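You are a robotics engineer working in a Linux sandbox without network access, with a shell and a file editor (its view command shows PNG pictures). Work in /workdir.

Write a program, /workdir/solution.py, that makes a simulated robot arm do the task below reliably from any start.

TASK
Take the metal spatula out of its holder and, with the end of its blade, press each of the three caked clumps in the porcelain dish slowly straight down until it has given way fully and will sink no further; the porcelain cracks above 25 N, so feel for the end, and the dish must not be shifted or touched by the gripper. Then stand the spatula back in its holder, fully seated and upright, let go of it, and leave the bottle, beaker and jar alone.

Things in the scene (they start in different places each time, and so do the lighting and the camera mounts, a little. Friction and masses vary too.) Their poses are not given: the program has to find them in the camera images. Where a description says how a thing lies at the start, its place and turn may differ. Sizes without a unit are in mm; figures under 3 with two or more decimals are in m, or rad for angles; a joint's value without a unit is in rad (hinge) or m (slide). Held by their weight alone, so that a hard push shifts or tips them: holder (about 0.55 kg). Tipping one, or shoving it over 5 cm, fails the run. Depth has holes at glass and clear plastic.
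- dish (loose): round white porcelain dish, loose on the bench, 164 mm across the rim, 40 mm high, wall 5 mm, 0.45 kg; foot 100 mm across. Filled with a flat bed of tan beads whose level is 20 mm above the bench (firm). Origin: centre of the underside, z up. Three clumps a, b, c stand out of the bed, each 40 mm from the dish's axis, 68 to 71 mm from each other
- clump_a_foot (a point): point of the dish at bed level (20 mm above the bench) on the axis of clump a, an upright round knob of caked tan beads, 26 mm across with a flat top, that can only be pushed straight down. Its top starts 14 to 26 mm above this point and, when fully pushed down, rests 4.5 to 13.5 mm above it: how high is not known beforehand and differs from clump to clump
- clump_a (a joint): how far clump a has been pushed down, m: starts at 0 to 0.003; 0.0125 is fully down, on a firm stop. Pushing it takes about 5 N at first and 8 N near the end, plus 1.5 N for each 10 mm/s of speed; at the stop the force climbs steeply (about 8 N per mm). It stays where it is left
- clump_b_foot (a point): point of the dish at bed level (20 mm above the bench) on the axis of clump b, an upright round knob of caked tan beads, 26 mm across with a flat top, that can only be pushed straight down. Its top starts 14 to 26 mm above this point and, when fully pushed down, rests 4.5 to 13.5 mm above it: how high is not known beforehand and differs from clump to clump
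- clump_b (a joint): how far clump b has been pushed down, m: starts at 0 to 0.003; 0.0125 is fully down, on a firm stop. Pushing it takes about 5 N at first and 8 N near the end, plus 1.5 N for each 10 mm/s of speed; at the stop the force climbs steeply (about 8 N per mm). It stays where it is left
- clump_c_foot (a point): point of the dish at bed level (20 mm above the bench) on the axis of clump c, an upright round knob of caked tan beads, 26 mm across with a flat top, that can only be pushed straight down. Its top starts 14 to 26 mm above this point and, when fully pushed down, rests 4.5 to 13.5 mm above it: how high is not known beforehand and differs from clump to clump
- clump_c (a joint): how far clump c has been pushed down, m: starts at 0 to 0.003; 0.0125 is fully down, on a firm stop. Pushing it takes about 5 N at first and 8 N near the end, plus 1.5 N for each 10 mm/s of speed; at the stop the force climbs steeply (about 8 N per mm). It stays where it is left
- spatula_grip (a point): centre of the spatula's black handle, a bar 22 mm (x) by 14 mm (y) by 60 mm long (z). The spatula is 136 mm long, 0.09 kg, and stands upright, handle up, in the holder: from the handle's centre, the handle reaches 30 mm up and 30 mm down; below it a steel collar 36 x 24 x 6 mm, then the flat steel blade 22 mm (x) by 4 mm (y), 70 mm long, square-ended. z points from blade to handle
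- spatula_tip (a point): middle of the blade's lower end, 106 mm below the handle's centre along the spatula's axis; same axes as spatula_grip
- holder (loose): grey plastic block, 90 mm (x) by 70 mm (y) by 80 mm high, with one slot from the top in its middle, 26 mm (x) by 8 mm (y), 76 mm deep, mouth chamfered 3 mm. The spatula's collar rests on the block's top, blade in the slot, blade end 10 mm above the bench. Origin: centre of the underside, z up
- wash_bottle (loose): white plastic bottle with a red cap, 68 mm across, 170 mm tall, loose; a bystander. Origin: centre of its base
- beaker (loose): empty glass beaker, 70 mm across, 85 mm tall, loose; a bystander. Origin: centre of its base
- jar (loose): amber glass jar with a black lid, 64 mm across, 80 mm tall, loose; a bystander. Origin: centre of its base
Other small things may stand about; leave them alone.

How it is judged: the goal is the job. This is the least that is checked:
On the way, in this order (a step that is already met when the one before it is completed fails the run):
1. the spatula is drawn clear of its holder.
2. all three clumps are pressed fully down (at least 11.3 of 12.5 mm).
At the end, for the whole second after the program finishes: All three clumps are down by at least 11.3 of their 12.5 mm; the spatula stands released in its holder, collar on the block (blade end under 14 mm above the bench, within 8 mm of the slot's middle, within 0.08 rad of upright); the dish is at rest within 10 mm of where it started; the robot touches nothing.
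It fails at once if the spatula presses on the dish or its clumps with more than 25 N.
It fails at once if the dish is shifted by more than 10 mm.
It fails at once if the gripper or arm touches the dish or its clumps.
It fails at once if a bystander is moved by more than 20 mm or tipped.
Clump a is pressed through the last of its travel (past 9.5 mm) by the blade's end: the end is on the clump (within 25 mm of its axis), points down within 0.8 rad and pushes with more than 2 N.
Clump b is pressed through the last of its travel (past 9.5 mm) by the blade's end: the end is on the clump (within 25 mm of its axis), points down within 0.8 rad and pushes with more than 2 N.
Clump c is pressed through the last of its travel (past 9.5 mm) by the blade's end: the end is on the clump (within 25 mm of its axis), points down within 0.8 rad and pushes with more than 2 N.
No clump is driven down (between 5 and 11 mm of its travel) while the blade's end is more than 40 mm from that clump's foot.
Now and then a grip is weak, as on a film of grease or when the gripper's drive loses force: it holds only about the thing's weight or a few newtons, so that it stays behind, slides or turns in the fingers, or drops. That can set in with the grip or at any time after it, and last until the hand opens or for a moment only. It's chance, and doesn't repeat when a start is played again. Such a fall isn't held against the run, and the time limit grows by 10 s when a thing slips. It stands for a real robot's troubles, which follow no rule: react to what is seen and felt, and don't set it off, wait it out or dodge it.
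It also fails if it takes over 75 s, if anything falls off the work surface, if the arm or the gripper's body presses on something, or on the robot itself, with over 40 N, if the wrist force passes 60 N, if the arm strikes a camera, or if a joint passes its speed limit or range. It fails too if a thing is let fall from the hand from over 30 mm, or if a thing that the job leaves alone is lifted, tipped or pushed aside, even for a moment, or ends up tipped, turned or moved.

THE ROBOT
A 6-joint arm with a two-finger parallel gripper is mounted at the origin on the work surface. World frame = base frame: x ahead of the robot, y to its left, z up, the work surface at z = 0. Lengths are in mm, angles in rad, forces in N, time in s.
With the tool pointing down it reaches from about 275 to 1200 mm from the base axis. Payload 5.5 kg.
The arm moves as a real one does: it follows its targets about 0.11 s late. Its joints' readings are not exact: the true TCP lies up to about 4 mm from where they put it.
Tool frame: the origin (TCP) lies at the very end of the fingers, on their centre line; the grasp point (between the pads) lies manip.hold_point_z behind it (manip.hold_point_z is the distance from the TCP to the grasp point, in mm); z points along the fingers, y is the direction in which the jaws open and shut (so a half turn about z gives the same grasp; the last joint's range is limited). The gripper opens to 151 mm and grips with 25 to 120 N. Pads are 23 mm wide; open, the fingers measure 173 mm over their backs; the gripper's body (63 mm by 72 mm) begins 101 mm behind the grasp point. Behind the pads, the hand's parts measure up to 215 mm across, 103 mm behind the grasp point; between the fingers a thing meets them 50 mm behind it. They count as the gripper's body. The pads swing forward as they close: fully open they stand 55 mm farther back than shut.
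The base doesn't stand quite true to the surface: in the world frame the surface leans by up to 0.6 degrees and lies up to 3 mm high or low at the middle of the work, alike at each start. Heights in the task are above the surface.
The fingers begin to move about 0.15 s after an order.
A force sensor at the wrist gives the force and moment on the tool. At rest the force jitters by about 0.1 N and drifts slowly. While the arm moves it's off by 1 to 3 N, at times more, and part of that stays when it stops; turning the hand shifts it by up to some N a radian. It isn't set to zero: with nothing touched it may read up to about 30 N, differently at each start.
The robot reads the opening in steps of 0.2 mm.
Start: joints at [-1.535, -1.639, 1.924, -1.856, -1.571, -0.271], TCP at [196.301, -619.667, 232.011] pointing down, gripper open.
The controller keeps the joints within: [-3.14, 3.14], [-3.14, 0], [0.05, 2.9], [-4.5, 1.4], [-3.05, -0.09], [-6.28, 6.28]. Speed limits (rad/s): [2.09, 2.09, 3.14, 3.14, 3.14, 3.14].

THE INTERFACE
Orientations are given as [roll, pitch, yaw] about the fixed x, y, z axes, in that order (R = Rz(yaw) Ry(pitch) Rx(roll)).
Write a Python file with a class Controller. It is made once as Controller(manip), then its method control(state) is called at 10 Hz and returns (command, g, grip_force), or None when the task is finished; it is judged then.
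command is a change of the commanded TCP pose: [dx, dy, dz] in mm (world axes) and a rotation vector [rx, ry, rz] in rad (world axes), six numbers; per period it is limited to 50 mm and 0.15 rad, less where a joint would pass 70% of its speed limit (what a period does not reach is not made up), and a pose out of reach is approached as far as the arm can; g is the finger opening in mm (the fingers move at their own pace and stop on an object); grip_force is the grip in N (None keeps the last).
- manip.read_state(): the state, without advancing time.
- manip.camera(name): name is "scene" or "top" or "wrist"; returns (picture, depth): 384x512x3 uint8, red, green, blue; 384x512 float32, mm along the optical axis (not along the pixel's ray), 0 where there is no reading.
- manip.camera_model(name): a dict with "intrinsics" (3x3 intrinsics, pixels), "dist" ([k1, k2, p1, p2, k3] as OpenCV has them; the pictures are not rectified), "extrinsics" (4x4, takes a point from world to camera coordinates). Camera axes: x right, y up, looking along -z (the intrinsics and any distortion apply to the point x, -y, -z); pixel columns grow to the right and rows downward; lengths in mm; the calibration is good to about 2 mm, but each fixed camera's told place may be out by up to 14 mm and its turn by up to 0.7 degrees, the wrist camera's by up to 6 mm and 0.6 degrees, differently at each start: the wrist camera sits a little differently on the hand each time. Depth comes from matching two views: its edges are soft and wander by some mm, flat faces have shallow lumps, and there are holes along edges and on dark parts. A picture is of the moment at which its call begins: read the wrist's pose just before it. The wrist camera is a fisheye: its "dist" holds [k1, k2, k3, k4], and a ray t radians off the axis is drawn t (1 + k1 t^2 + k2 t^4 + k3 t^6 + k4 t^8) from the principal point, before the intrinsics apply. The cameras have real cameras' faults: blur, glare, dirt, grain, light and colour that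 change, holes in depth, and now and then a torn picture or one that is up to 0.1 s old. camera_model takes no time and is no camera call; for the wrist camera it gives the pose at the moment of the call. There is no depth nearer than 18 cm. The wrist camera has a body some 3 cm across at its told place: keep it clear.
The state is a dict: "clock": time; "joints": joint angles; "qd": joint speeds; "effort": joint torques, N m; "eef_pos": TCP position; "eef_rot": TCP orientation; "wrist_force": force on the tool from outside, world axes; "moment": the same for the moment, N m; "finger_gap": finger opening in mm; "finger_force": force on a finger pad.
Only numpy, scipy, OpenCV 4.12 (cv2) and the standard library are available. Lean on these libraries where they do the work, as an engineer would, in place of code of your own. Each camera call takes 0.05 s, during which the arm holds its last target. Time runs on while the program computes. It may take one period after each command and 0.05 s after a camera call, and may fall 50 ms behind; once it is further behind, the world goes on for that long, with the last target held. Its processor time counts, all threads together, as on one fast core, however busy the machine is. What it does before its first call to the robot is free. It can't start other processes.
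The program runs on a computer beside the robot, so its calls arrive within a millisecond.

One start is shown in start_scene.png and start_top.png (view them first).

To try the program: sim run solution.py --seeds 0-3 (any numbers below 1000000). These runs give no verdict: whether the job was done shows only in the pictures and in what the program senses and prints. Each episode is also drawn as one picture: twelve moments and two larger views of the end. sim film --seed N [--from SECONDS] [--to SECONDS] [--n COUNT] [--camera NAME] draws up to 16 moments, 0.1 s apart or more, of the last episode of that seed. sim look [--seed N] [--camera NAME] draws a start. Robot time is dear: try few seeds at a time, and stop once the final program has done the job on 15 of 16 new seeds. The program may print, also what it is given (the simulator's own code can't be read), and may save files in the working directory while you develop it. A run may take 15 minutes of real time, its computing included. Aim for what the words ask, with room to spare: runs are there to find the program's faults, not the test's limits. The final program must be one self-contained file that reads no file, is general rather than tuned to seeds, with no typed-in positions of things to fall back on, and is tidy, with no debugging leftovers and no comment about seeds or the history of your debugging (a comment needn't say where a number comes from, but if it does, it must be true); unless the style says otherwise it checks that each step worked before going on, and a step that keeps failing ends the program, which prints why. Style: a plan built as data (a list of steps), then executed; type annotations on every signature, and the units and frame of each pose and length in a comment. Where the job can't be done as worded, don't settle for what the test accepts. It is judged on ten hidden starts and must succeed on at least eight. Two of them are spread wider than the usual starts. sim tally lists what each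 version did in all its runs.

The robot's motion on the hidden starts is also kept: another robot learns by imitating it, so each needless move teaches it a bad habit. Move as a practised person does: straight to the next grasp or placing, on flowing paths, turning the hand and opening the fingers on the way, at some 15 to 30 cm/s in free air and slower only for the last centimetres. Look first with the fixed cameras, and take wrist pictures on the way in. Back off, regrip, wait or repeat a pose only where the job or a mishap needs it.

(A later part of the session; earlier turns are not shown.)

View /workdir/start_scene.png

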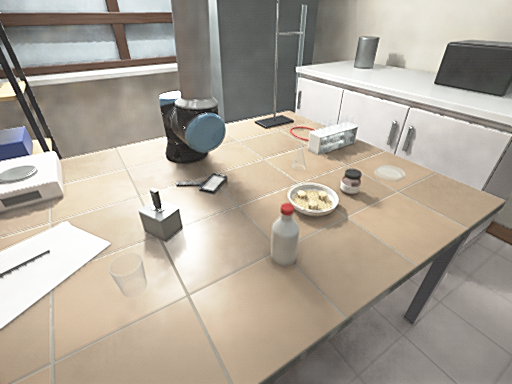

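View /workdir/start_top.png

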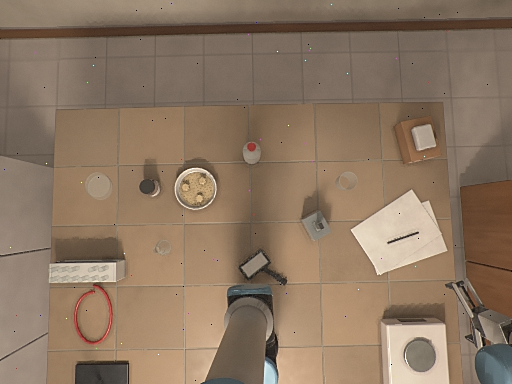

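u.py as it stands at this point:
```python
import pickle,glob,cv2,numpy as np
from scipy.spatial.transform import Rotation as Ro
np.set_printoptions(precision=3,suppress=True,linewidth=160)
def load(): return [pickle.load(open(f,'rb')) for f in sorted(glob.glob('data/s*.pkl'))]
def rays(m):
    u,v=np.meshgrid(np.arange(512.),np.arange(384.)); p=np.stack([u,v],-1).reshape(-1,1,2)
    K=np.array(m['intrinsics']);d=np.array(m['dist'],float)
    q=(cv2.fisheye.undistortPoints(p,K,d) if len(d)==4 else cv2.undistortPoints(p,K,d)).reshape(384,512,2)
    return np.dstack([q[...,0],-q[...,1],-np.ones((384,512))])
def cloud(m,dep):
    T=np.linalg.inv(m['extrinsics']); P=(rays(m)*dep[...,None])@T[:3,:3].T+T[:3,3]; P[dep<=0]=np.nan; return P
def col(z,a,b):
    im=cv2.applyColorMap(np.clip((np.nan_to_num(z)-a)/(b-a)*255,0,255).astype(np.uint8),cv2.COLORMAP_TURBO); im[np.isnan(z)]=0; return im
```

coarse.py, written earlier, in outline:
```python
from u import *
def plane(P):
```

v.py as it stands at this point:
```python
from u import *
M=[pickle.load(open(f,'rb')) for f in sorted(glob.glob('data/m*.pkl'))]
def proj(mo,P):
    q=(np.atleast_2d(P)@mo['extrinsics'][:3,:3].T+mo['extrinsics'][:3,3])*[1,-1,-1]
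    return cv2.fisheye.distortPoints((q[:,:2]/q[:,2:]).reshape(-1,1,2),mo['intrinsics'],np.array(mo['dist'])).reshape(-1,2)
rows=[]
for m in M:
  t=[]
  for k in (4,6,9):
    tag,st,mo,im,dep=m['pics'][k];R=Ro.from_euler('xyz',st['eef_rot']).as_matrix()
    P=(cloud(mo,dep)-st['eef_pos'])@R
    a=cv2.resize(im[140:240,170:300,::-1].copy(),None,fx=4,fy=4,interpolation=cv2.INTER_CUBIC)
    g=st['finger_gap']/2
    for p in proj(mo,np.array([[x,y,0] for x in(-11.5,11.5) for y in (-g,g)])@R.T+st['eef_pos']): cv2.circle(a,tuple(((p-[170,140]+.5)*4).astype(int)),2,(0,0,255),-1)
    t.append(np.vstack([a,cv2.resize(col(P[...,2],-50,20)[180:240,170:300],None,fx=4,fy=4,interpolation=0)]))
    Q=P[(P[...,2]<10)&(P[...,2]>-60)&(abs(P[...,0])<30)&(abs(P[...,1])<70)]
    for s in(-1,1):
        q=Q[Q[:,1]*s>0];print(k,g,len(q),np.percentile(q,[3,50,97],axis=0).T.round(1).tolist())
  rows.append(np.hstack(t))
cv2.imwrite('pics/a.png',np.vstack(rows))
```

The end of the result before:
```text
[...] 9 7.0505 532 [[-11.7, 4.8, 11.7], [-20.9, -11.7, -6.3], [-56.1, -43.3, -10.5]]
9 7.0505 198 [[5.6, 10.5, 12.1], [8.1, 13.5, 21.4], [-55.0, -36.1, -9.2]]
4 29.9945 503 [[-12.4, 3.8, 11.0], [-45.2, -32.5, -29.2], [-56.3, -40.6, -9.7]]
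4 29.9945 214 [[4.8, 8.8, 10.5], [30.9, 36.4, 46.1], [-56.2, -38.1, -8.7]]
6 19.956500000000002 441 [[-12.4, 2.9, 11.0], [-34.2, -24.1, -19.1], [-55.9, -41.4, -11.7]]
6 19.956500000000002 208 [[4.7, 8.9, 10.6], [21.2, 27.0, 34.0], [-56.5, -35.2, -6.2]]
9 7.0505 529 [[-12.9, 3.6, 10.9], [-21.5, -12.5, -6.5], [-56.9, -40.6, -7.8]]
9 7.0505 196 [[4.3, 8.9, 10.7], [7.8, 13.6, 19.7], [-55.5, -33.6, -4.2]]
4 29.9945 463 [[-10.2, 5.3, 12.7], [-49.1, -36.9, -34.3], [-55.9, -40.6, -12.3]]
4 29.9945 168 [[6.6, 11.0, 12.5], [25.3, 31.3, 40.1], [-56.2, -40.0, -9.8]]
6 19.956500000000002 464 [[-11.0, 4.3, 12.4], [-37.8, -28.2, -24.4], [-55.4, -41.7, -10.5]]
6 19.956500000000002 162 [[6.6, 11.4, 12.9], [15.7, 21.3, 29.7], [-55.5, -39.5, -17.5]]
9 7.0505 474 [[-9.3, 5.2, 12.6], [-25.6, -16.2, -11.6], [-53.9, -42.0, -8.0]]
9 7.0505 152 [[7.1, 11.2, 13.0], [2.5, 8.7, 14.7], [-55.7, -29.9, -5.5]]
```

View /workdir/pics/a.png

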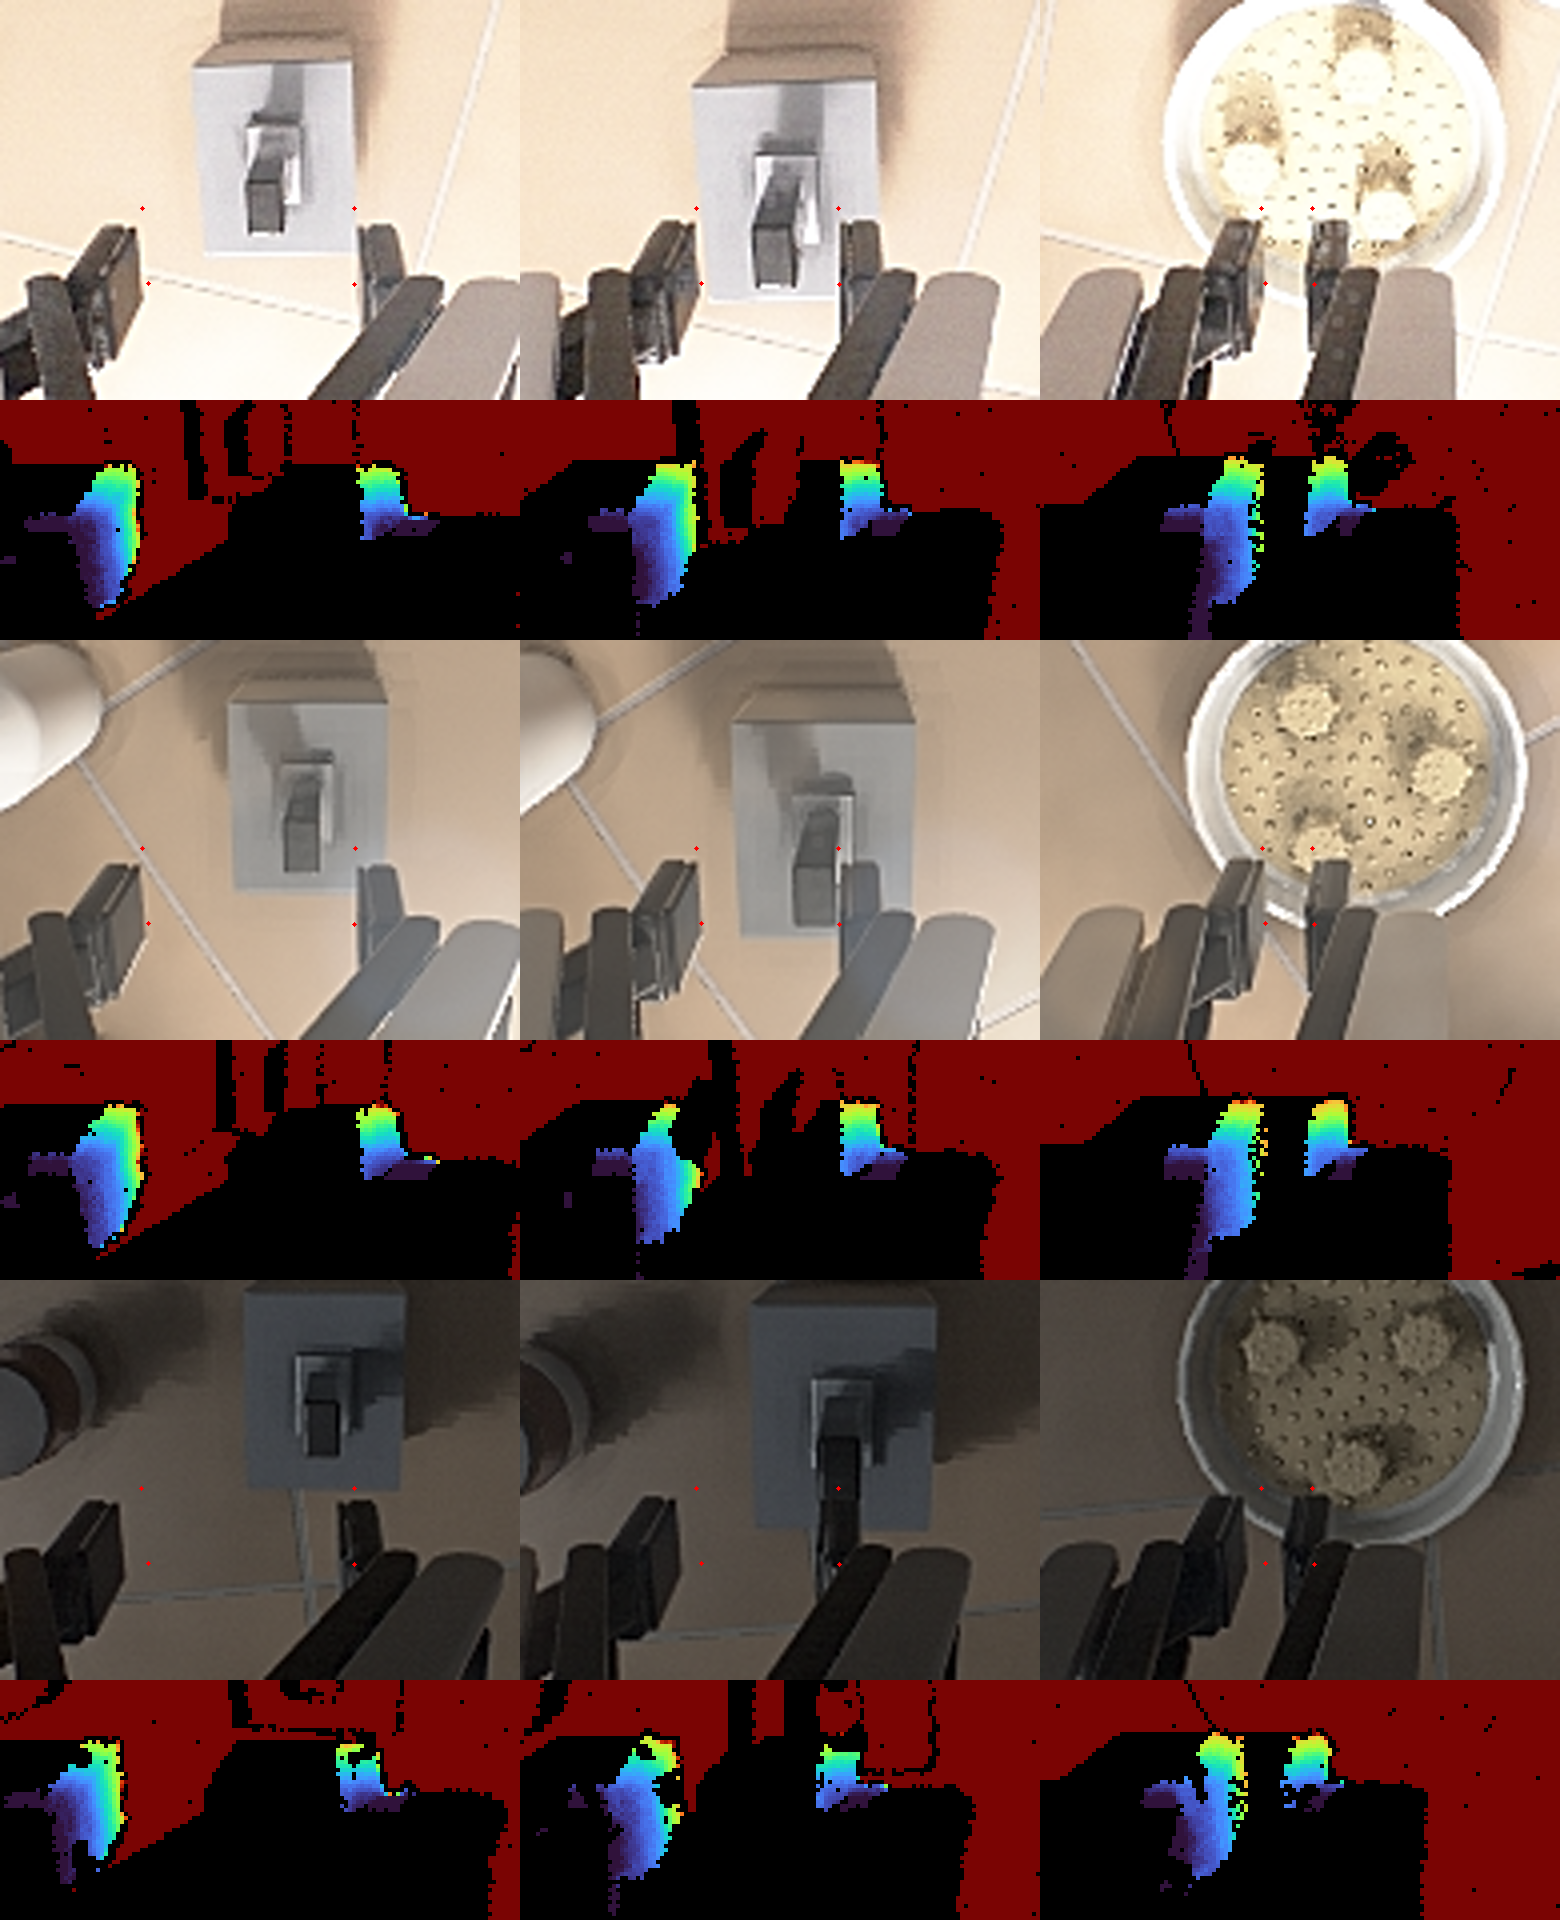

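```bash
cd /workdir; cat > v.py <<'E'
from u import *
from coarse import plane
M=[pickle.load(open(f,'rb')) for f in sorted(glob.glob('data/m*.pkl'))]
def proj(mo,P):
    q=(np.atleast_2d(P)@mo['extrinsics'][:3,:3].T+mo['extrinsics'][:3,3])*[1,-1,-1]
    return cv2.fisheye.distortPoints((q[:,:2]/q[:,2:]).reshape(-1,1,2),mo['intrinsics'],np.array(mo['dist'])).reshape(-1,2)
rows=[]
for m in M:
  t=[];dish,ph,ho=m['c'];print(ho[:3],dish)
  for k in range(1,10):
    tag,st,mo,im,dep=m['pics'][k];R=Ro.from_euler('xyz',st['eef_rot']).as_matrix()
    W=cloud(mo,dep).reshape(-1,3);W=W[np.isfinite(W[:,0])];P=(W-st['eef_pos'])@R;g=st['finger_gap']/2
    Q=P[(P[:,2]<-14)&(P[:,2]>-36)&(abs(P[:,0])<25)&(abs(abs(P[:,1])-g-4)<12)]
    L=Q[Q[:,1]<0];Rr=Q[Q[:,1]>0];dx=np.median(Rr[:,0]);inner=L[L[:,0]<dx-4];fl=L[L[:,0]>dx-1.5]
    s=f'dx {dx:.1f} {np.median(fl[:,0]):.1f} Lin {np.median(inner[:,1])+g:.1f} Rmed {np.median(Rr[:,1])-g:.1f} Rin {np.percentile(Rr[:,1],8)-g:.1f} Lout {np.percentile(L[:,1],4)+g:.1f} Rout {np.percentile(Rr[:,1],92)-g:.1f}'
    N=W[np.hypot(*(W[:,:2]-ho[:2]).T)<200];c=plane(N[N[:,2]<20]);h=N[:,2]-N[:,:2]@c[:2]-c[2]
    k2=(np.hypot(*(N[:,:2]-ho[:2]).T)<85)&(abs(h-80)<6);T=N[k2]
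    (cx,cy),(w,hh),an=cv2.minAreaRect(T[:,:2].astype(np.float32))
    if w<hh:w,hh,an=hh,w,an+90
    an=(np.radians(an)+np.pi/2)%np.pi-np.pi/2;z=np.median(T[:,2])
    print(k,s,np.array([cx,cy,an,w,hh,z,np.median(h[k2])]).round(3),(c[:2]*1000).round(1))
    if k in(3,4,6):
        cc=np.array([[45,35],[45,-35],[-45,-35],[-45,35]])@np.array([[np.cos(an),np.sin(an)],[-np.sin(an),np.cos(an)]])+[cx,cy]
        pp=proj(mo,np.c_[cc,np.full(4,z)]);o=(pp.mean(0)-45).astype(int)
        a=cv2.resize(im[o[1]:o[1]+90,o[0]:o[0]+90,::-1].copy(),None,fx=5,fy=5,interpolation=cv2.INTER_CUBIC)
        cv2.polylines(a,[((pp-o+.5)*5).astype(np.int32)],True,(0,0,255));t.append(a)
  rows.append(np.hstack(t))
  tag,st,mo,im,dep=m['pics'][8];W=cloud(mo,dep).reshape(-1,3);W=W[np.isfinite(W[:,0])];N=W[np.hypot(*(W[:,:2]-dish).T)<200];c=plane(N[N[:,2]<20]);h=N[:,2]-N[:,:2]@c[:2]-c[2]
  k2=(np.hypot(*(N[:,:2]-dish).T)<105)&(h>15)&(h<55);(cx,cy),r=cv2.minEnclosingCircle(N[k2,:2].astype(np.float32));rr=np.hypot(N[:,0]-cx,N[:,1]-cy)
  print(cx,cy,r,[(a,round(float(np.median(h[abs(rr-a)<2])),1)) for a in range(4,96,4)])
cv2.imwrite('pics/a.png',np.vstack(rows))
E
python3 v.py
```

View /workdir/pics/a.png

```text
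[ 583.176 -174.706    0.245] [574. 110.]
1 dx 9.8 10.0 Lin 0.2 Rmed 5.2 Rin 1.4 Lout -7.5 Rout 10.0 [ 569.429 -163.846    0.306   90.85    72.307   82.764   79.512] [-1.2  3.8]
2 dx 10.1 9.9 Lin 0.7 Rmed 5.6 Rin 2.0 Lout -7.6 Rout 9.4 [ 573.483 -159.294    0.316   91.385   71.084   81.425   79.485] [-3.8  3.2]
3 dx 10.3 9.9 Lin 0.5 Rmed 5.9 Rin 2.1 Lout -7.1 Rout 10.0 [ 568.502 -176.111    0.276   90.534   70.951   81.019   79.464] [-7.1  2. ]
4 dx 9.9 9.9 Lin 0.4 Rmed 5.9 Rin 1.8 Lout -7.1 Rout 10.2 [ 570.096 -176.218    0.275   89.857   69.766   80.883   79.425] [-8.2  0.6]
5 dx 9.8 9.7 Lin 0.5 Rmed 5.6 Rin 1.4 Lout -7.8 Rout 9.8 [ 569.157 -176.954    0.275   91.81    70.088   80.859   79.521] [-7.5  0.9]
6 dx 10.3 10.2 Lin 0.2 Rmed 6.2 Rin 2.2 Lout -7.4 Rout 10.2 [ 569.697 -176.791    0.276   91.201   70.363   80.777   79.432] [-7.8  1.2]
7 dx 10.2 10.1 Lin 0.8 Rmed 6.0 Rin 2.0 Lout -8.2 Rout 9.9 [ 568.919 -160.847    0.287   91.331   70.511   80.307   79.444] [-7.5  0.7]
8 dx 10.4 10.1 Lin 0.7 Rmed 5.8 Rin 1.7 Lout -7.9 Rout 9.6 [ 570.155 -176.496    0.268   92.099   71.77    79.518   79.373] [-6.6  0.3]
9 dx 10.4 10.2 Lin 0.7 Rmed 6.0 Rin 1.8 Lout -8.2 Rout 10.1 [ 571.562 -174.64     0.243   90.939   70.204   79.195   79.467] [-6.7 -0.5]
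553.262451171875 107.02320861816406 88.93781280517578 [(4, 19.4), (8, 18.4), (12, 19.6), (16, 19.9), (20, 20.3), (24, 19.7), (28, 20.3), (32, 20.5), (36, 20.7), (40, 20.6), (44, 20.3), (48, 20.0), (52, 20.4), (56, 20.0), (60, 19.8), (64, 20.3), (68, 24.2), (72, 21.8), (76, 26.8), (80, 225.9), (84, 224.7), (88, 8.1), (92, 0.2)]
[ 639.765 -111.059   -0.54 ] [518. 178.]
1 dx 8.7 9.3 Lin 0.6 Rmed 5.5 Rin 1.5 Lout -7.9 Rout 9.7 [ 629.387 -119.692    1.036   73.285   69.701   75.592   79.399] [-6.6 -7.6]
2 dx 8.8 9.1 Lin 0.4 Rmed 5.4 Rin 1.8 Lout -7.1 Rout 9.6 [ 620.821 -114.015   -0.529   91.601   72.012   76.316   79.518] [-5.9 -9.4]
3 dx 8.8 9.3 Lin 0.4 Rmed 5.4 Rin 1.5 Lout -7.7 Rout 9.9 [ 620.24  -114.572   -0.525   92.159   71.015   77.132   79.521] [ -5.6 -10.6]
4 dx 8.6 9.2 Lin 0.4 Rmed 5.2 Rin 1.4 Lout -7.2 Rout 9.3 [ 621.232 -114.55    -0.541   91.145   70.032   77.765   79.735] [ -4.9 -11.8]
5 dx 8.8 8.9 Lin 0.1 Rmed 5.2 Rin 1.8 Lout -7.2 Rout 9.7 [ 621.989 -114.35    -0.562   91.288   69.66    77.546   79.469] [ -4.8 -11.2]
6 dx 8.7 9.3 Lin 0.4 Rmed 5.3 Rin 2.2 Lout -8.0 Rout 10.1 [ 622.335 -115.179   -0.537   88.392   70.234   77.628   79.562] [ -4.7 -11.2]
7 dx 8.9 9.0 Lin 0.3 Rmed 6.0 Rin 1.3 Lout -7.7 Rout 10.2 [ 620.839 -115.086   -0.54    89.981   70.881   77.733   79.522] [ -5.2 -11. ]
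8 dx 8.6 9.0 Lin 0.3 Rmed 5.8 Rin 1.0 Lout -7.8 Rout 10.1 [ 617.408 -106.871   -0.531   91.476   72.21    78.155   79.501] [ -5.2 -11.7]
9 dx 8.7 8.9 Lin 0.1 Rmed 5.2 Rin 0.8 Lout -7.9 Rout 9.4 [ 621.494 -116.399   -0.557   93.535   73.97    78.604   79.431] [ -4.  -12.4]
520.7791137695312 164.69651794433594 76.19953918457031 [(4, nan), (8, nan), (12, nan), (16, nan), (20, 20.0), (24, 19.5), (28, 19.6), (32, 19.7), (36, 19.9), (40, 19.4), (44, 20.0), (48, 18.9), (52, 20.9), (56, 5.3), (60, 1.6), (64, 0.6), (68, 1.4), (72, 0.7), (76, 0.9), (80, 0.8), (84, 0.6), (88, 0.7), (92, 0.8)]
[591.901 265.01   -0.1  ] [ 522. -218.]
1 dx 10.9 10.9 Lin -4.6 Rmed -0.1 Rin -3.9 Lout -12.3 Rout 4.6 [597.676 244.385  -0.124  91.224  74.557  79.011  79.354] [-3.2 -2.6]
2 dx 11.1 11.0 Lin -4.6 Rmed 0.8 Rin -3.8 Lout -12.3 Rout 4.6 [599.677 270.864  -0.068  89.293  71.882  77.897  79.338] [-4.3 -4.1]
3 dx 11.0 11.0 Lin -4.5 Rmed 0.2 Rin -4.8 Lout -12.2 Rout 4.0 [596.617 244.16   -0.12   90.468  70.81   77.878  79.285] [-4.1 -5.2]
4 dx 10.8 10.8 Lin -4.6 Rmed 0.1 Rin -4.8 Lout -11.0 Rout 5.3 [597.124 244.189  -0.121  91.168  69.83   78.066  79.3  ] [-3.5 -5. ]
5 dx 10.9 10.9 Lin -4.6 Rmed 0.2 Rin -3.8 Lout -12.0 Rout 4.8 [598.249 244.251  -0.11   89.446  70.279  77.934  79.396] [-4.  -5.3]
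6 dx 11.3 11.4 Lin -4.9 Rmed 0.2 Rin -3.8 Lout -12.7 Rout 4.2 [597.113 244.473  -0.103  91.43   70.002  77.899  79.273] [-4.  -5.5]
7 dx 11.2 11.2 Lin -4.6 Rmed 0.9 Rin -3.6 Lout -13.3 Rout 5.1 [595.633 243.506  -0.119  91.213  71.963  77.866  79.202] [-5.3 -5.2]
8 dx 11.3 11.2 Lin -4.8 Rmed 1.6 Rin -3.7 Lout -13.8 Rout 5.1 [595.037 242.829  -0.108  87.638  74.011  78.505  79.49 ] [-5.4 -4.4]
9 dx 11.1 10.7 Lin -4.7 Rmed 0.7 Rin -3.6 Lout -12.4 Rout 4.7 [594.623 242.519  -0.128  85.416  71.366  78.985  79.317] [-5.7 -2.9]
522.3258056640625 -238.18484497070312 88.59095001220703 [(4, 20.2), (8, 19.5), (12, 19.1), (16, 19.2), (20, 19.6), (24, 20.2), (28, 20.8), (32, 20.9), (36, 21.3), (40, 20.6), (44, 20.6), (48, 20.0), (52, 20.0), (56, 19.9), (60, 19.9), (64, 20.3), (68, 24.3), (72, 24.7), (76, 30.0), (80, 32.4), (84, 32.4), (88, 1.0), (92, 0.3)]
numpy/_core/fromnumeric.py:3860: RuntimeWarning: Mean of empty slice.
  return _methods._mean(a, axis=axis, dtype=dtype,
numpy/_core/_methods.py:144: RuntimeWarning: invalid value encountered in scalar divide
  ret = ret.dtype.type(ret / rcount)
```

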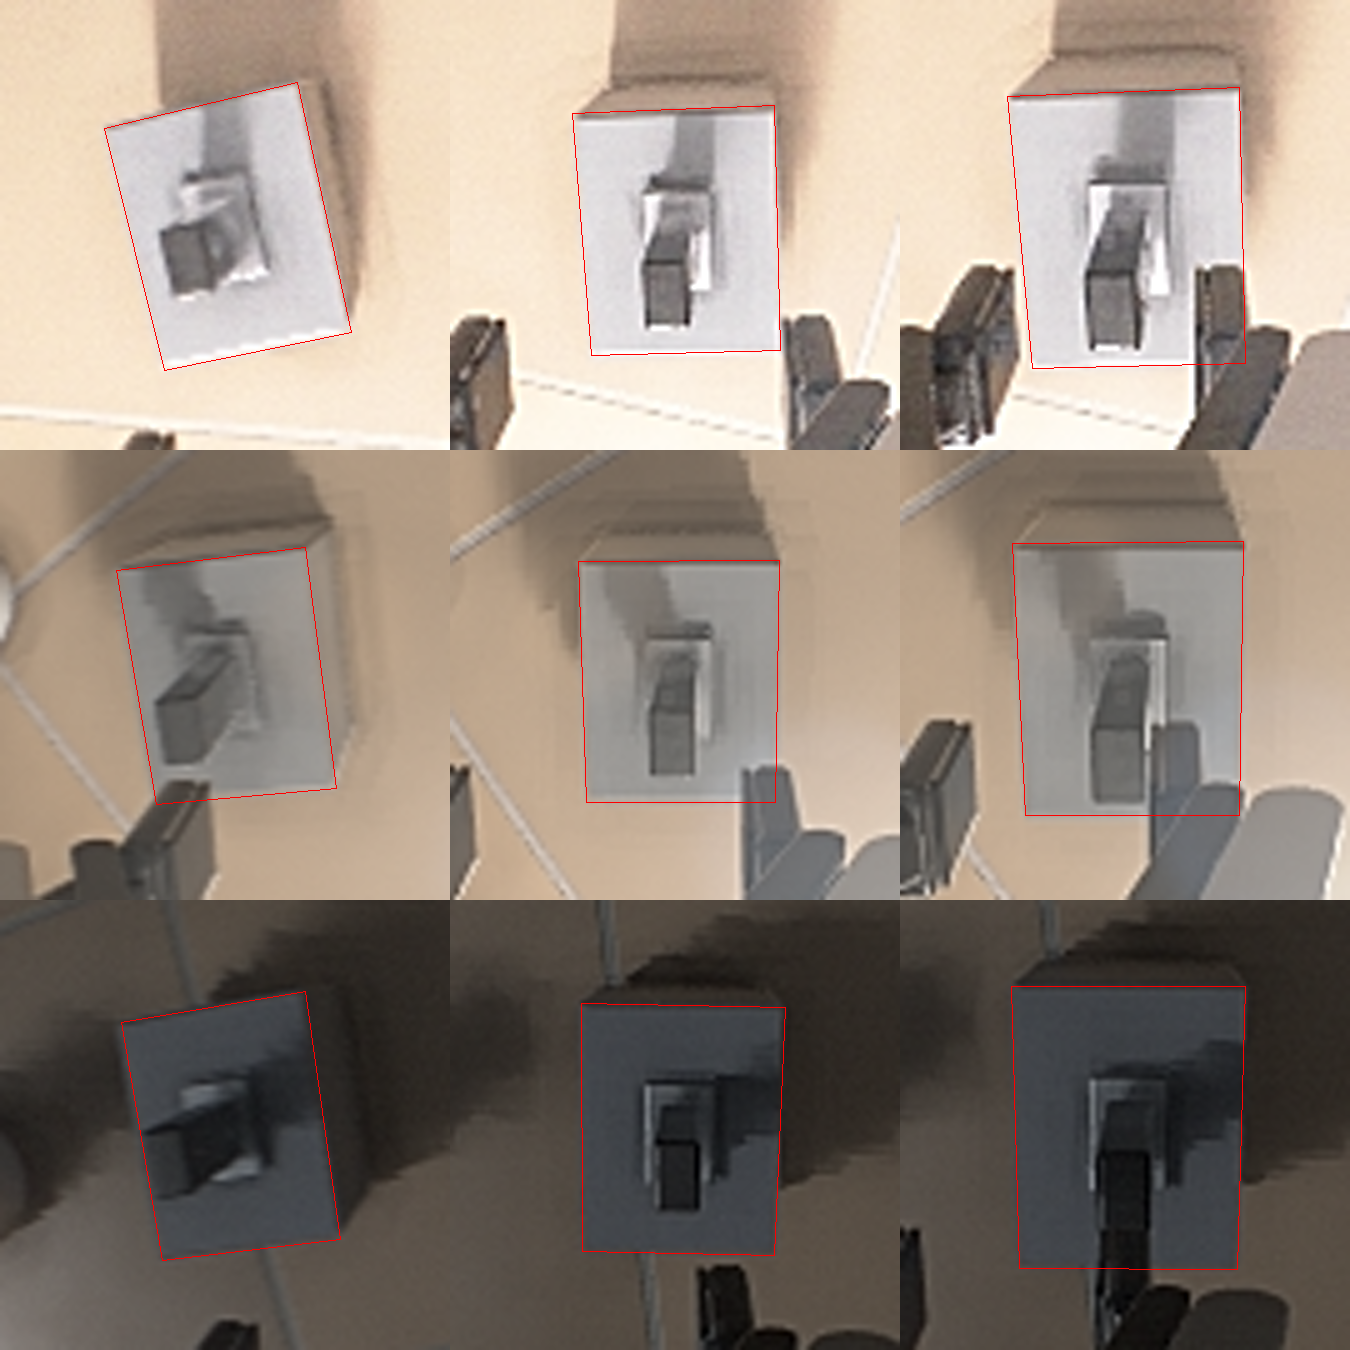

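```bash
cd /workdir; cat > solution.py <<'E'
"""Press three clumps down with a spatula and stand the spatula back in its holder."""
from __future__ import annotations

from collections import deque
from dataclasses import dataclass
from typing import Any, Callable, Iterator

import cv2
import numpy as np
from scipy import ndimage, optimize
from scipy.spatial.transform import Rotation

Array = np.ndarray
Command = tuple[Array, float, float]
Action = Iterator[Command]

PERIOD = 0.1
HOLDER_SIZE = np.array([90.0, 70.0, 80.0])
COLLAR_TOP = 86.0
SEATED_TIP = 10.0
BED = 20.0
CLUMP_RING = 40.0
PAD_HALF = 11.0
FREE_SPEED = 280.0
ACCEL = 600.0
OPEN_GAP = 40.0
GRIP = 80.0
CELL = 4.0


class Mishap(Exception):
    pass


class Camera:
    def __init__(self, manip: Any, name: str) -> None:
        self.manip, self.name = manip, name
        model = manip.camera_model(name)
        pixels = np.mgrid[0:384, 0:512][::-1].reshape(2, -1).T.astype(float)[:, None]
        lens = cv2.fisheye if name == "wrist" else cv2
        flat = lens.undistortPoints(np.ascontiguousarray(pixels), np.asarray(model["intrinsics"], float), np.asarray(model["dist"], float))[:, 0]
        self.rays = np.c_[flat[:, 0], -flat[:, 1], -np.ones(len(flat))]

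    def points(self) -> Array:
        pose = np.linalg.inv(self.manip.camera_model(self.name)["extrinsics"])
        depth = self.manip.camera(self.name)[1].ravel()
        seen = depth > 0
        return (self.rays[seen] * depth[seen, None]) @ pose[:3, :3].T + pose[:3, 3]


def near(points: Array, centre: Array, radius: float) -> Array:
    return points[(points[:, 0] - centre[0]) ** 2 + (points[:, 1] - centre[1]) ** 2 < radius ** 2]


def level(points: Array) -> tuple[Array, Array]:
    low = points[np.abs(points[:, 2]) < 45]
    low = low[::max(1, len(low) // 4000)]
    if len(low) < 200:
        raise Mishap("the bench is not in view")
    design = np.c_[low[:, :2], np.ones(len(low))]
    keep = np.abs(low[:, 2] - np.percentile(low[:, 2], 35)) < 12
    for band in (9, 6, 5, 5):
        plane = np.linalg.lstsq(design[keep], low[keep, 2], rcond=None)[0]
        keep = np.abs(design @ plane - low[:, 2]) < band
    return np.c_[points[:, :2], points[:, 2] - points[:, :2] @ plane[:2] - plane[2]], plane


def height_map(points: Array) -> tuple[Array, Array]:
    corner = points[:, :2].min(axis=0)
    cells = ((points[:, :2] - corner) / CELL).astype(int)
    grid = np.full(cells.max(axis=0) + 1, -np.inf, np.float32)
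    np.maximum.at(grid, tuple(cells.T), points[:, 2])
    nearest = ndimage.distance_transform_edt(np.isinf(grid), return_distances=False, return_indices=True)
    return grid[tuple(nearest)], corner + CELL / 2


def rectangle(xy: Array) -> tuple[Array, Array, float]:
    centre, size, degrees = cv2.minAreaRect(xy.astype(np.float32))
    yaw = np.radians(degrees + (90 if size[0] < size[1] else 0))
    return np.array(centre), np.sort(size)[::-1], (yaw + np.pi / 2) % np.pi - np.pi / 2


def spot_holder(grid: Array, origin: Array) -> tuple[Array, float]:
    best, found = 40.0, None
    labels, count = ndimage.label(grid > 55)
    for label in range(1, count + 1):
        cells = np.argwhere(labels == label)
        if not 200 < len(cells) < 900:
            continue
        heights = grid[tuple(cells.T)]
        centre, size, yaw = rectangle(origin + cells * CELL)
        misfit = np.abs(np.r_[size - CELL, np.median(heights)] - HOLDER_SIZE).sum() + 0.5 * abs(heights.max() - 146)
        if misfit < best:
            best, found = misfit, (centre, yaw)
    if found is None:
        raise Mishap("no holder with a spatula is seen")
    return found


def spot_dish(grid: Array, origin: Array) -> Array:
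    radius = np.hypot(*np.mgrid[-24:25, -24:25]) * CELL
    mask = (radius < 96).astype(np.float32)
    misfit = cv2.matchTemplate(np.clip(grid, 0, 50), np.where(radius < 80, 25, 0).astype(np.float32), cv2.TM_SQDIFF, mask=mask)
    if misfit.min() / mask.sum() > 13.5 ** 2:
        raise Mishap("no dish is seen")
    return origin + (np.array(np.unravel_index(misfit.argmin(), misfit.shape)) + 24) * CELL


def clump_axes(dish: Array) -> Array:
    angles = dish[2] + np.arange(3) * 2 * np.pi / 3
    return dish[:2] + CLUMP_RING * np.c_[np.cos(angles), np.sin(angles)]


def fit_clumps(points: Array, dish: Array) -> tuple[Array, Array]:
    inside = near(points, dish, 62)
    inside = inside[(inside[:, 2] > BED - 8) & (inside[:, 2] < BED + 32)]
    if len(inside) < 300:
        raise Mishap("the dish is hidden")
    inside = inside[::max(1, len(inside) // 1000)]

    def misfit(guess: Array) -> Array:
        distance = np.linalg.norm(inside[:, None, :2] - clump_axes(guess), axis=2)
        return BED + (0.5 - 0.5 * np.tanh((distance - 12) / 4)) @ guess[3:] - inside[:, 2]

    fit = optimize.least_squares(misfit, np.r_[dish, 18, 18, 18], loss="soft_l1", f_scale=2, x_scale=[1, 1, 0.03, 1, 1, 1], max_nfev=12)
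    return fit.x[:3], BED + fit.x[3:]


def clump_phase(points: Array, centre: Array) -> float:
    offset = points[:, :2] - centre
    ring = (np.abs(np.hypot(*offset.T) - CLUMP_RING) < 13) & (points[:, 2] < 60)
    bumps = points[ring, 2] - points[ring, 2].mean()
    return float(np.angle(bumps @ np.exp(3j * np.arctan2(offset[ring, 1], offset[ring, 0])))) / 3


def fit_holder(points: Array, guess: Array) -> tuple[Array, float]:
    flat, plane = level(near(points, guess, 200))
    top = near(flat, guess, 90)
    top = top[np.abs(top[:, 2] - HOLDER_SIZE[2]) < 5]
    if len(top) < 300:
        raise Mishap("the holder is hidden")
    top = near(top, np.median(top, axis=0), 70)
    centre, size, yaw = rectangle(top[:, :2])
    if np.abs(size - HOLDER_SIZE[:2] - 0.5).max() > 5:
        raise Mishap("the holder's outline is not whole")
    return np.r_[centre, plane @ np.r_[centre, 1]], yaw


def pad_error(local: Array, gap: float) -> Array:
    pads = local[(np.abs(local[:, 2] + 25) < 11) & (np.abs(local[:, 0]) < 25) & (np.abs(np.abs(local[:, 1]) - gap / 2 - 4) < 13)]
    edge = pads[pads[:, 1] > 0]
    if len(edge) < 20:
        raise Mishap("the pads are not seen")
    front = np.median(edge[:, 0])
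    face = pads[(pads[:, 1] < 0) & (pads[:, 0] < front - 4)]
    if len(face) < 20:
        raise Mishap("the pads are not seen")
    return np.array([front - PAD_HALF, np.median(face[:, 1]) + gap / 2, 0.0])


def pointing_down(yaw: float) -> Rotation:
    return Rotation.from_euler("xyz", [np.pi, 0, yaw])


class Arm:
    def __init__(self, state: dict) -> None:
        self.state = state
        self.target = np.array(state["eef_pos"], float)
        self.goal_rot = Rotation.from_euler("xyz", state["eef_rot"])
        self.queue = np.zeros((0, 6))
        self.gap = float(state["finger_gap"])

    @property
    def pos(self) -> Array:
        return np.asarray(self.state["eef_pos"], float)

    @property
    def force(self) -> Array:
        return np.asarray(self.state["wrist_force"], float)

    @property
    def goal(self) -> Array:
        return self.target + self.queue[:, :3].sum(axis=0)

    def stroke(self, shift: Array, rot: Rotation | None = None, speed: float = FREE_SPEED, least: int = 0) -> None:
        turn = np.zeros(3) if rot is None else (rot * self.goal_rot.inv()).as_rotvec()
        self.goal_rot = Rotation.from_rotvec(turn) * self.goal_rot
        length = max(np.linalg.norm(shift), np.linalg.norm(turn) * speed / 0.9, 1e-6)
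        speed = min(speed, np.sqrt(length * ACCEL))
        cruise = max(int(np.ceil(length / speed / PERIOD)), least, 2)
        ramp = max(int(np.ceil(speed / ACCEL / PERIOD)), 2)
        shares = np.convolve(np.ones(cruise), np.hanning(ramp + 2)[1:-1])
        self.queue = np.pad(self.queue, ((0, max(0, len(shares) - len(self.queue))), (0, 0)))
        self.queue[:len(shares)] += np.outer(shares / shares.sum(), np.r_[shift, turn])

    def go(self, pos: Array, rot: Rotation | None = None, speed: float = FREE_SPEED, least: int = 0) -> None:
        self.stroke(pos - self.goal, rot, speed, least)

    def go_xy(self, xy: Array, rot: Rotation | None = None, speed: float = FREE_SPEED) -> None:
        self.go(np.r_[xy[:2], self.goal[2]], rot, speed)

    def go_z(self, z: float, speed: float = FREE_SPEED) -> None:
        self.go(np.r_[self.goal[:2], z], None, speed)

    def tick(self, sink: float = 0.0) -> Command:
        change = self.queue[0].copy() if len(self.queue) else np.zeros(6)
        self.queue = self.queue[1:]
        change[2] -= sink * PERIOD
        self.target = self.target + change[:3]
        return change, self.gap, GRIP

    def follow(self, leave: int = 0) -> Action:
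        while len(self.queue) > leave:
            yield self.tick()

    def run(self, periods: int) -> Action:
        for _ in range(periods):
            yield self.tick()


@dataclass
class Step:
    name: str
    action: Callable[..., Action]
    args: tuple = ()


class Controller:
    def __init__(self, manip: Any) -> None:
        self.manip = manip
        self.top, self.wrist = Camera(manip, "top"), Camera(manip, "wrist")
        self.arm = Arm(manip.read_state())
        self.errors = []
        self.script = self.execute([Step("survey", self.survey), Step("reach", self.reach), Step("grip", self.grip), Step("draw", self.draw), Step("carry", self.carry)]
            + [Step("press", self.press, (i,)) for i in range(3)] + [Step("back", self.back), Step("seat", self.seat), Step("release", self.release)])

    def control(self, state: dict) -> Command | None:
        self.arm.state = state
        return next(self.script, None)

    def execute(self, plan: list[Step]) -> Action:
        for step in plan:
            self.now = step.name
            try:
                yield from step.action(*step.args)
            except Mishap as why:
                print("stopped", step.name, why)
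                return

    def look(self) -> tuple[Array, Array]:
        state = self.manip.read_state()
        points = self.wrist.points()
        pos, rot = np.asarray(state["eef_pos"]), Rotation.from_euler("xyz", state["eef_rot"]).as_matrix()
        local = (near(points, pos, 150) - pos) @ rot
        if state["finger_gap"] > 30:
            try:
                self.errors.append(pad_error(local, state["finger_gap"]))
            except Mishap as e:
                print(e)
        error = np.median(self.errors, axis=0) if self.errors else np.zeros(3)
        return points - rot @ error, local - error

    def survey(self) -> Action:
        points = self.top.points()
        points = points[(points[:, 0] > 150) & (points[:, 0] < 1000) & (np.abs(points[:, 1]) < 650) & (points[:, 2] > -60)]
        self.scene, _ = level(points)
        grid, origin = height_map(self.scene)
        xy, self.yaw = spot_holder(grid, origin)
        self.holder = np.r_[xy, 0]
        centre = spot_dish(grid, origin)
        self.dish, self.tops = fit_clumps(self.scene, np.r_[centre, clump_phase(self.scene, centre)])
        self.top_holder = xy
        print("top", xy, self.yaw, self.dish, self.tops)
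        yield from ()

    def reach(self) -> Action:
        arm = self.arm
        arm.gap = OPEN_GAP
        arm.go(np.r_[self.holder[:2], 215], pointing_down(self.yaw))
        benches = []
        def refine() -> None:
            try:
                self.holder, self.yaw = fit_holder(self.look()[0], self.holder)
                benches.append(self.holder[2])
                self.holder[2] = max(benches)
                print("holder", self.holder, self.yaw, benches[-1], self.errors[-1:], arm.pos)
            except Mishap as e:
                print(e)
        yield from arm.follow(2)
        refine()
        arm.go_xy(self.holder, pointing_down(self.yaw))
        arm.go_z(self.holder[2] + COLLAR_TOP + 4, 130)
        yield from arm.run(4)
        refine()
        yield from arm.run(2)
        refine()
        arm.go(self.holder + [0, 0, COLLAR_TOP + 4], pointing_down(self.yaw))
        yield from arm.follow()

    def grip(self) -> Action:
        arm = self.arm
        arm.gap = 0.0
        yield from arm.run(6)
        self.seat_pos = arm.target.copy()
        self.length = self.seat_pos[2] - self.holder[2] - SEATED_TIP
        print("gap", arm.state["finger_gap"], arm.state["finger_force"])
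        self.look()
        self.dish[:2] += self.holder[:2] - self.top_holder

    def see_dish(self) -> None:
        flat, plane = level(near(self.look()[0], self.dish, 200))
        self.dish, self.tops = fit_clumps(flat, self.dish)
        self.bench = plane @ np.r_[self.dish[:2], 1]
        print("dish", self.dish, self.tops, self.bench, self.arm.pos)

    def draw(self) -> Action:
        arm = self.arm
        arm.go_z(self.seat_pos[2] + 110, 180)
        yield from arm.run(4)
        self.look()
        yield from arm.follow(1)
        self.see_dish()

    def carry(self) -> Action:
        arm = self.arm
        axes = clump_axes(self.dish)
        first = int(np.argmin(axes @ [np.cos(self.yaw), np.sin(self.yaw)]))
        others = sorted({0, 1, 2} - {first}, key=lambda i: -np.linalg.norm(axes[i] - self.holder[:2]))
        self.order = [first] + others
        arm.go_xy(axes[first])
        yield from arm.follow(3)
        self.see_dish()
        yield from arm.follow(0)
        self.see_dish()

    def press(self, turn: int) -> Action:
        arm = self.arm
        i = self.order[turn]
        xy = clump_axes(self.dish)[i]
        base = self.bench + self.length
        if turn:
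            arm.go_z(base + self.tops[i] + 10, 100)
            yield from arm.run(2)
            arm.go_xy(xy, None, 160)
            yield from arm.follow(2)
            self.look()
            arm.go_z(base + self.tops[i] + 5)
        else:
            arm.go(np.r_[xy, base + self.tops[i] + 5], None, 150)
        yield from arm.follow(1)
        forces = []
        for _ in range(3):
            yield arm.tick(10)
            forces.append(arm.force[2])
        zero = np.median(forces)
        touch = None
        while True:
            f = arm.force[2] - zero
            tip = arm.pos[2] - base
            if touch is None and f > 3:
                touch = tip
            if f > 13 or tip < BED - 2:
                break
            yield arm.tick(8 if touch is None or touch - tip < 6 else 4)
        print("pressed", i, self.tops[i], touch, tip, f)
        yield arm.tick(-3)

    def back(self) -> Action:
        arm = self.arm
        arm.go_z(self.seat_pos[2] + 100, 220)
        yield from arm.run(4)
        arm.go_xy(self.seat_pos)
        yield from arm.follow(2)
        self.look()

    def seat(self) -> Action:
        arm = self.arm
        arm.go_z(self.seat_pos[2] + 76, 100)
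        yield from arm.follow()
        self.look()
        zero = arm.force[2]
        while arm.force[2] - zero < 5 and arm.pos[2] > self.seat_pos[2] - 3:
            h = arm.target[2] - self.seat_pos[2]
            yield arm.tick(30 if h > 62 else float(np.clip(h * 5, 8, 100)))
        print("seated", arm.pos - self.seat_pos, arm.force[2] - zero)

    def release(self) -> Action:
        arm = self.arm
        arm.gap = OPEN_GAP
        yield from arm.run(4)
        arm.go_z(self.seat_pos[2] + 85, 180)
        yield from arm.follow()
        yield from arm.run(1)
        print(fit_holder(self.look()[0], self.holder))
E
cat > tail.py <<'E'

import pickle as _pk, time as _t, os as _os
np.set_printoptions(precision=2,suppress=True,linewidth=200)
class _M:
    def __init__(s,m): s.m=m;s.pics=[];s.hold_point_z=m.hold_point_z;s.c=None
    def read_state(s): return s.m.read_state()
    def camera_model(s,n): return s.m.camera_model(n)
    def camera(s,n):
        st=s.m.read_state();mo=s.m.camera_model(n);r=s.m.camera(n);s.pics.append((n+':'+str(getattr(s.c,'now','')),st,mo)+tuple(r));return r
_C=Controller
class Controller(_C):
    def __init__(s,m):
        s._m=_M(m);s._log=[];super().__init__(s._m);s._m.c=s;s._cpu=0
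    def execute(s,plan):
        return super().execute(plan)
    def control(s,st):
        t=_t.process_time()
        try: r=super().control(st)
        except Exception:
            import traceback;print(traceback.format_exc());r=None
        s._log.append(dict(st,now=getattr(s,'now',''),target=s.arm.target.copy(),cpu=_t.process_time()-t,g=s.arm.gap))
        if r is None or st['clock']>73 and not hasattr(s,'_sv'):
            s._sv=1
            f=f'/workdir/data/r{s.holder[0]:.0f}_{s.holder[1]:.0f}_{_os.urandom(2).hex()}.pkl';print(f,'maxcpu',max(l['cpu'] for l in s._log))
            _pk.dump(dict(log=s._log,pics=s._m.pics),open(f,'wb'))
        return r
E
cat solution.py tail.py > dev.py; sim run dev.py --seeds 0-3
```

```text
seed 0: ran (26.7 s)
  peaks (forces smoothed over 0.04 s; joint_speed as a share of its limit): {'wrist_N': 14.55, 'joint_speed': 0.24}
  printed:
    top [ 584.83 -172.74] 0.29145678246194895 [572.5  107.06  -0.1 ] [54.01 48.4  42.44]
    holder [ 569.54 -175.76    1.46] 0.2776237079040753 1.458623357577248 [array([-0.86,  0.34,  0.  ])] [ 563.7  -197.42  215.97]
    holder [ 569.85 -175.4     1.46] 0.2850300088298561 -2.719438857513041 [array([-0.97,  0.42,  0.  ])] [ 570.74 -175.7   191.26]
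    holder [ 570.45 -176.2     1.46] 0.27376327281168056 1.2744666328851615 [array([-1.  ,  0.38,  0.  ])] [ 569.68 -175.85  166.37]
    gap 11.233 80.59589845477603
    dish [560.11 101.99  -0.14] [46.92 46.95 40.37] 11.529668342487849 [ 570.6  -176.33  183.84]
    dish [560.27 102.68  -0.13] [47.87 47.19 45.42] 0.11032149890753917 [543.97  13.1  201.43]
    dish [561.14 102.87  -0.11] [52.27 50.18 42.06] -0.27539393983600835 [536.12  65.97 201.36]
    pressed 2 42.05708125517973 38.63527344381518 26.807495140180023 14.011946122241051
    pressed 1 50.182486439134834 43.589755851825345 31.786903578167497 13.246159160750029
    pressed 0 52.27079534415946 44.016138415890254 31.967925677191374 14.500725842687512
    seated [-0.06  0.06  0.58] 9.581777785282007
    (array([ 571.51, -176.49,    1.29]), np.float64(0.2907102318293724))
    /workdir/data/r570_-176_75c6.pkl maxcpu 0.09554039299999995
seed 1: ran (32.2 s)
  peaks (forces smoothed over 0.04 s; joint_speed as a share of its limit): {'wrist_N': 13.6, 'joint_speed': 0.32}
  printed:
    top [591.09 264.07] -0.0665682414495663 [ 520.28 -213.48    1.  ] [44.11 41.94 45.1 ]
    holder [596.11 239.93  -1.4 ] -0.1004559010563888 -1.3982302598987078 [array([ 0.26, -5.01,  0.  ])] [577.71 233.46 215.72]
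    holder [596.74 239.67  -1.38] -0.10403572219367341 -1.383044712954895 [array([ 0.12, -5.01,  0.  ])] [594.39 248.85 190.68]
    holder [597.61 239.77  -1.38] -0.09429161523923657 -1.5027627202966904 [array([ 0.13, -4.92,  0.  ])] [596.17 240.45 165.23]
    gap 12.427999999999999 48.10966730117798
    dish [ 528.99 -237.83    0.99] [41.27 37.95 43.74] 6.3813298432538845 [597.71 239.81 180.94]
    dish [ 525.   -237.02    0.99] [41.56 39.3  45.48] 1.426762230211453 [ 501.94 -180.28  198.54]
    dish [ 524.76 -239.34    0.98] [42.13 39.1  44.94] 1.451288923496496 [ 489.98 -231.32  198.5 ]
    pressed 1 39.099296805969246 36.40352132777814 18.385612893852908 14.009062302523471
    pressed 2 44.9408060796887 35.13954382325879 22.628838453288196 14.281805816574318
    pressed 0 42.13481874812389 31.568619356298257 20.626870521042918 13.560248285294968
    seated [-0.11 -0.03 -3.42] 0.5564019095220099
    (array([598.54, 239.47,  -1.45]), np.float64(-0.08989593470200674))
    /workdir/data/r598_240_9e39.pkl maxcpu 0.11140994199999998
seed 2: ran (7.0 s, 0.05 s of it while the program computed)
  peaks (forces smoothed over 0.04 s; joint_speed as a share of its limit): {'wrist_N': 9.2, 'joint_speed': 0.24}
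  printed:
    top [ 639.39 -112.91] -0.5880025328719025 [516.77 174.11   0.04] [48.41 35.6  45.46]
    holder [ 632.24 -103.19   -2.86] -0.5264378384783779 -2.8641206300050657 [array([-2.28,  0.33,  0.  ])] [ 618.17 -137.54  215.91]
    holder [ 622.5  -113.68   -2.86] -0.5276225456892991 -10.286536343283695 [array([-2.24,  0.38,  0.  ])] [ 632.82 -104.01  190.44]
    the holder's outline is not whole
    gap 11.233 80.22768009677975
    stopped draw the dish is hidden
    /workdir/data/r623_-114_b8bb.pkl maxcpu 0.100848516
seed 3: ran (25.7 s)
  peaks (forces smoothed over 0.04 s; joint_speed as a share of its limit): {'wrist_N': 13.62, 'joint_speed': 0.28}
  printed:
    top [586.82  65.6 ] -0.463647557351198 [ 528.22 -109.61    0.54] [41.03 38.5  41.56]
    holder [581.66  71.97   0.94] -0.40811146071728466 0.9353453274101404 [array([ 3.02, -0.96,  0.  ])] [570.76  36.93 215.82]
    holder [582.33  71.39   0.94] -0.4071569837826008 0.8237207646331912 [array([ 2.81, -0.87,  0.  ])] [582.1   71.45 191.13]
    holder [583.22  71.73   0.94] -0.4068983908407535 0.7467690305815466 [array([ 2.99, -0.92,  0.  ])] [581.81  71.93 166.16]
    gap 11.233 80.05423220107332
    dish [ 523.22 -101.03    0.54] [44.68 42.68 44.27] 6.234748445694104 [583.29  71.71 183.22]
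    dish [ 517.47 -108.22    0.53] [44.61 42.89 43.93] 1.5756178262018674 [516.8  -35.92 200.95]
    dish [ 521.97 -101.12    0.54] [44.01 42.41 44.07] 1.8206387761859522 [490.47 -77.92 200.87]
    pressed 1 42.41452068449226 40.486021177022394 27.492686549310648 13.081186841319571
    pressed 2 44.06655052405165 41.484545959308974 30.451247055513704 13.501113201991402
    pressed 0 44.014952846265764 41.35517093477878 28.368735329245794 13.336628096206857
    seated [-0.15  0.06  0.56] 7.902092205832163
    (array([582.98,  71.21,   1.92]), np.float64(-0.41066370114796236))
    /workdir/data/r583_72_b653.pkl maxcpu 0.10063830799999995
seed 0 drawn, picture: /workdir/pics/film_17_0.png
seed 1 drawn, picture: /workdir/pics/film_17_1.png
seed 2 drawn, picture: /workdir/pics/film_17_2.png
seed 3 drawn, picture: /workdir/pics/film_17_3.png
4 run
```

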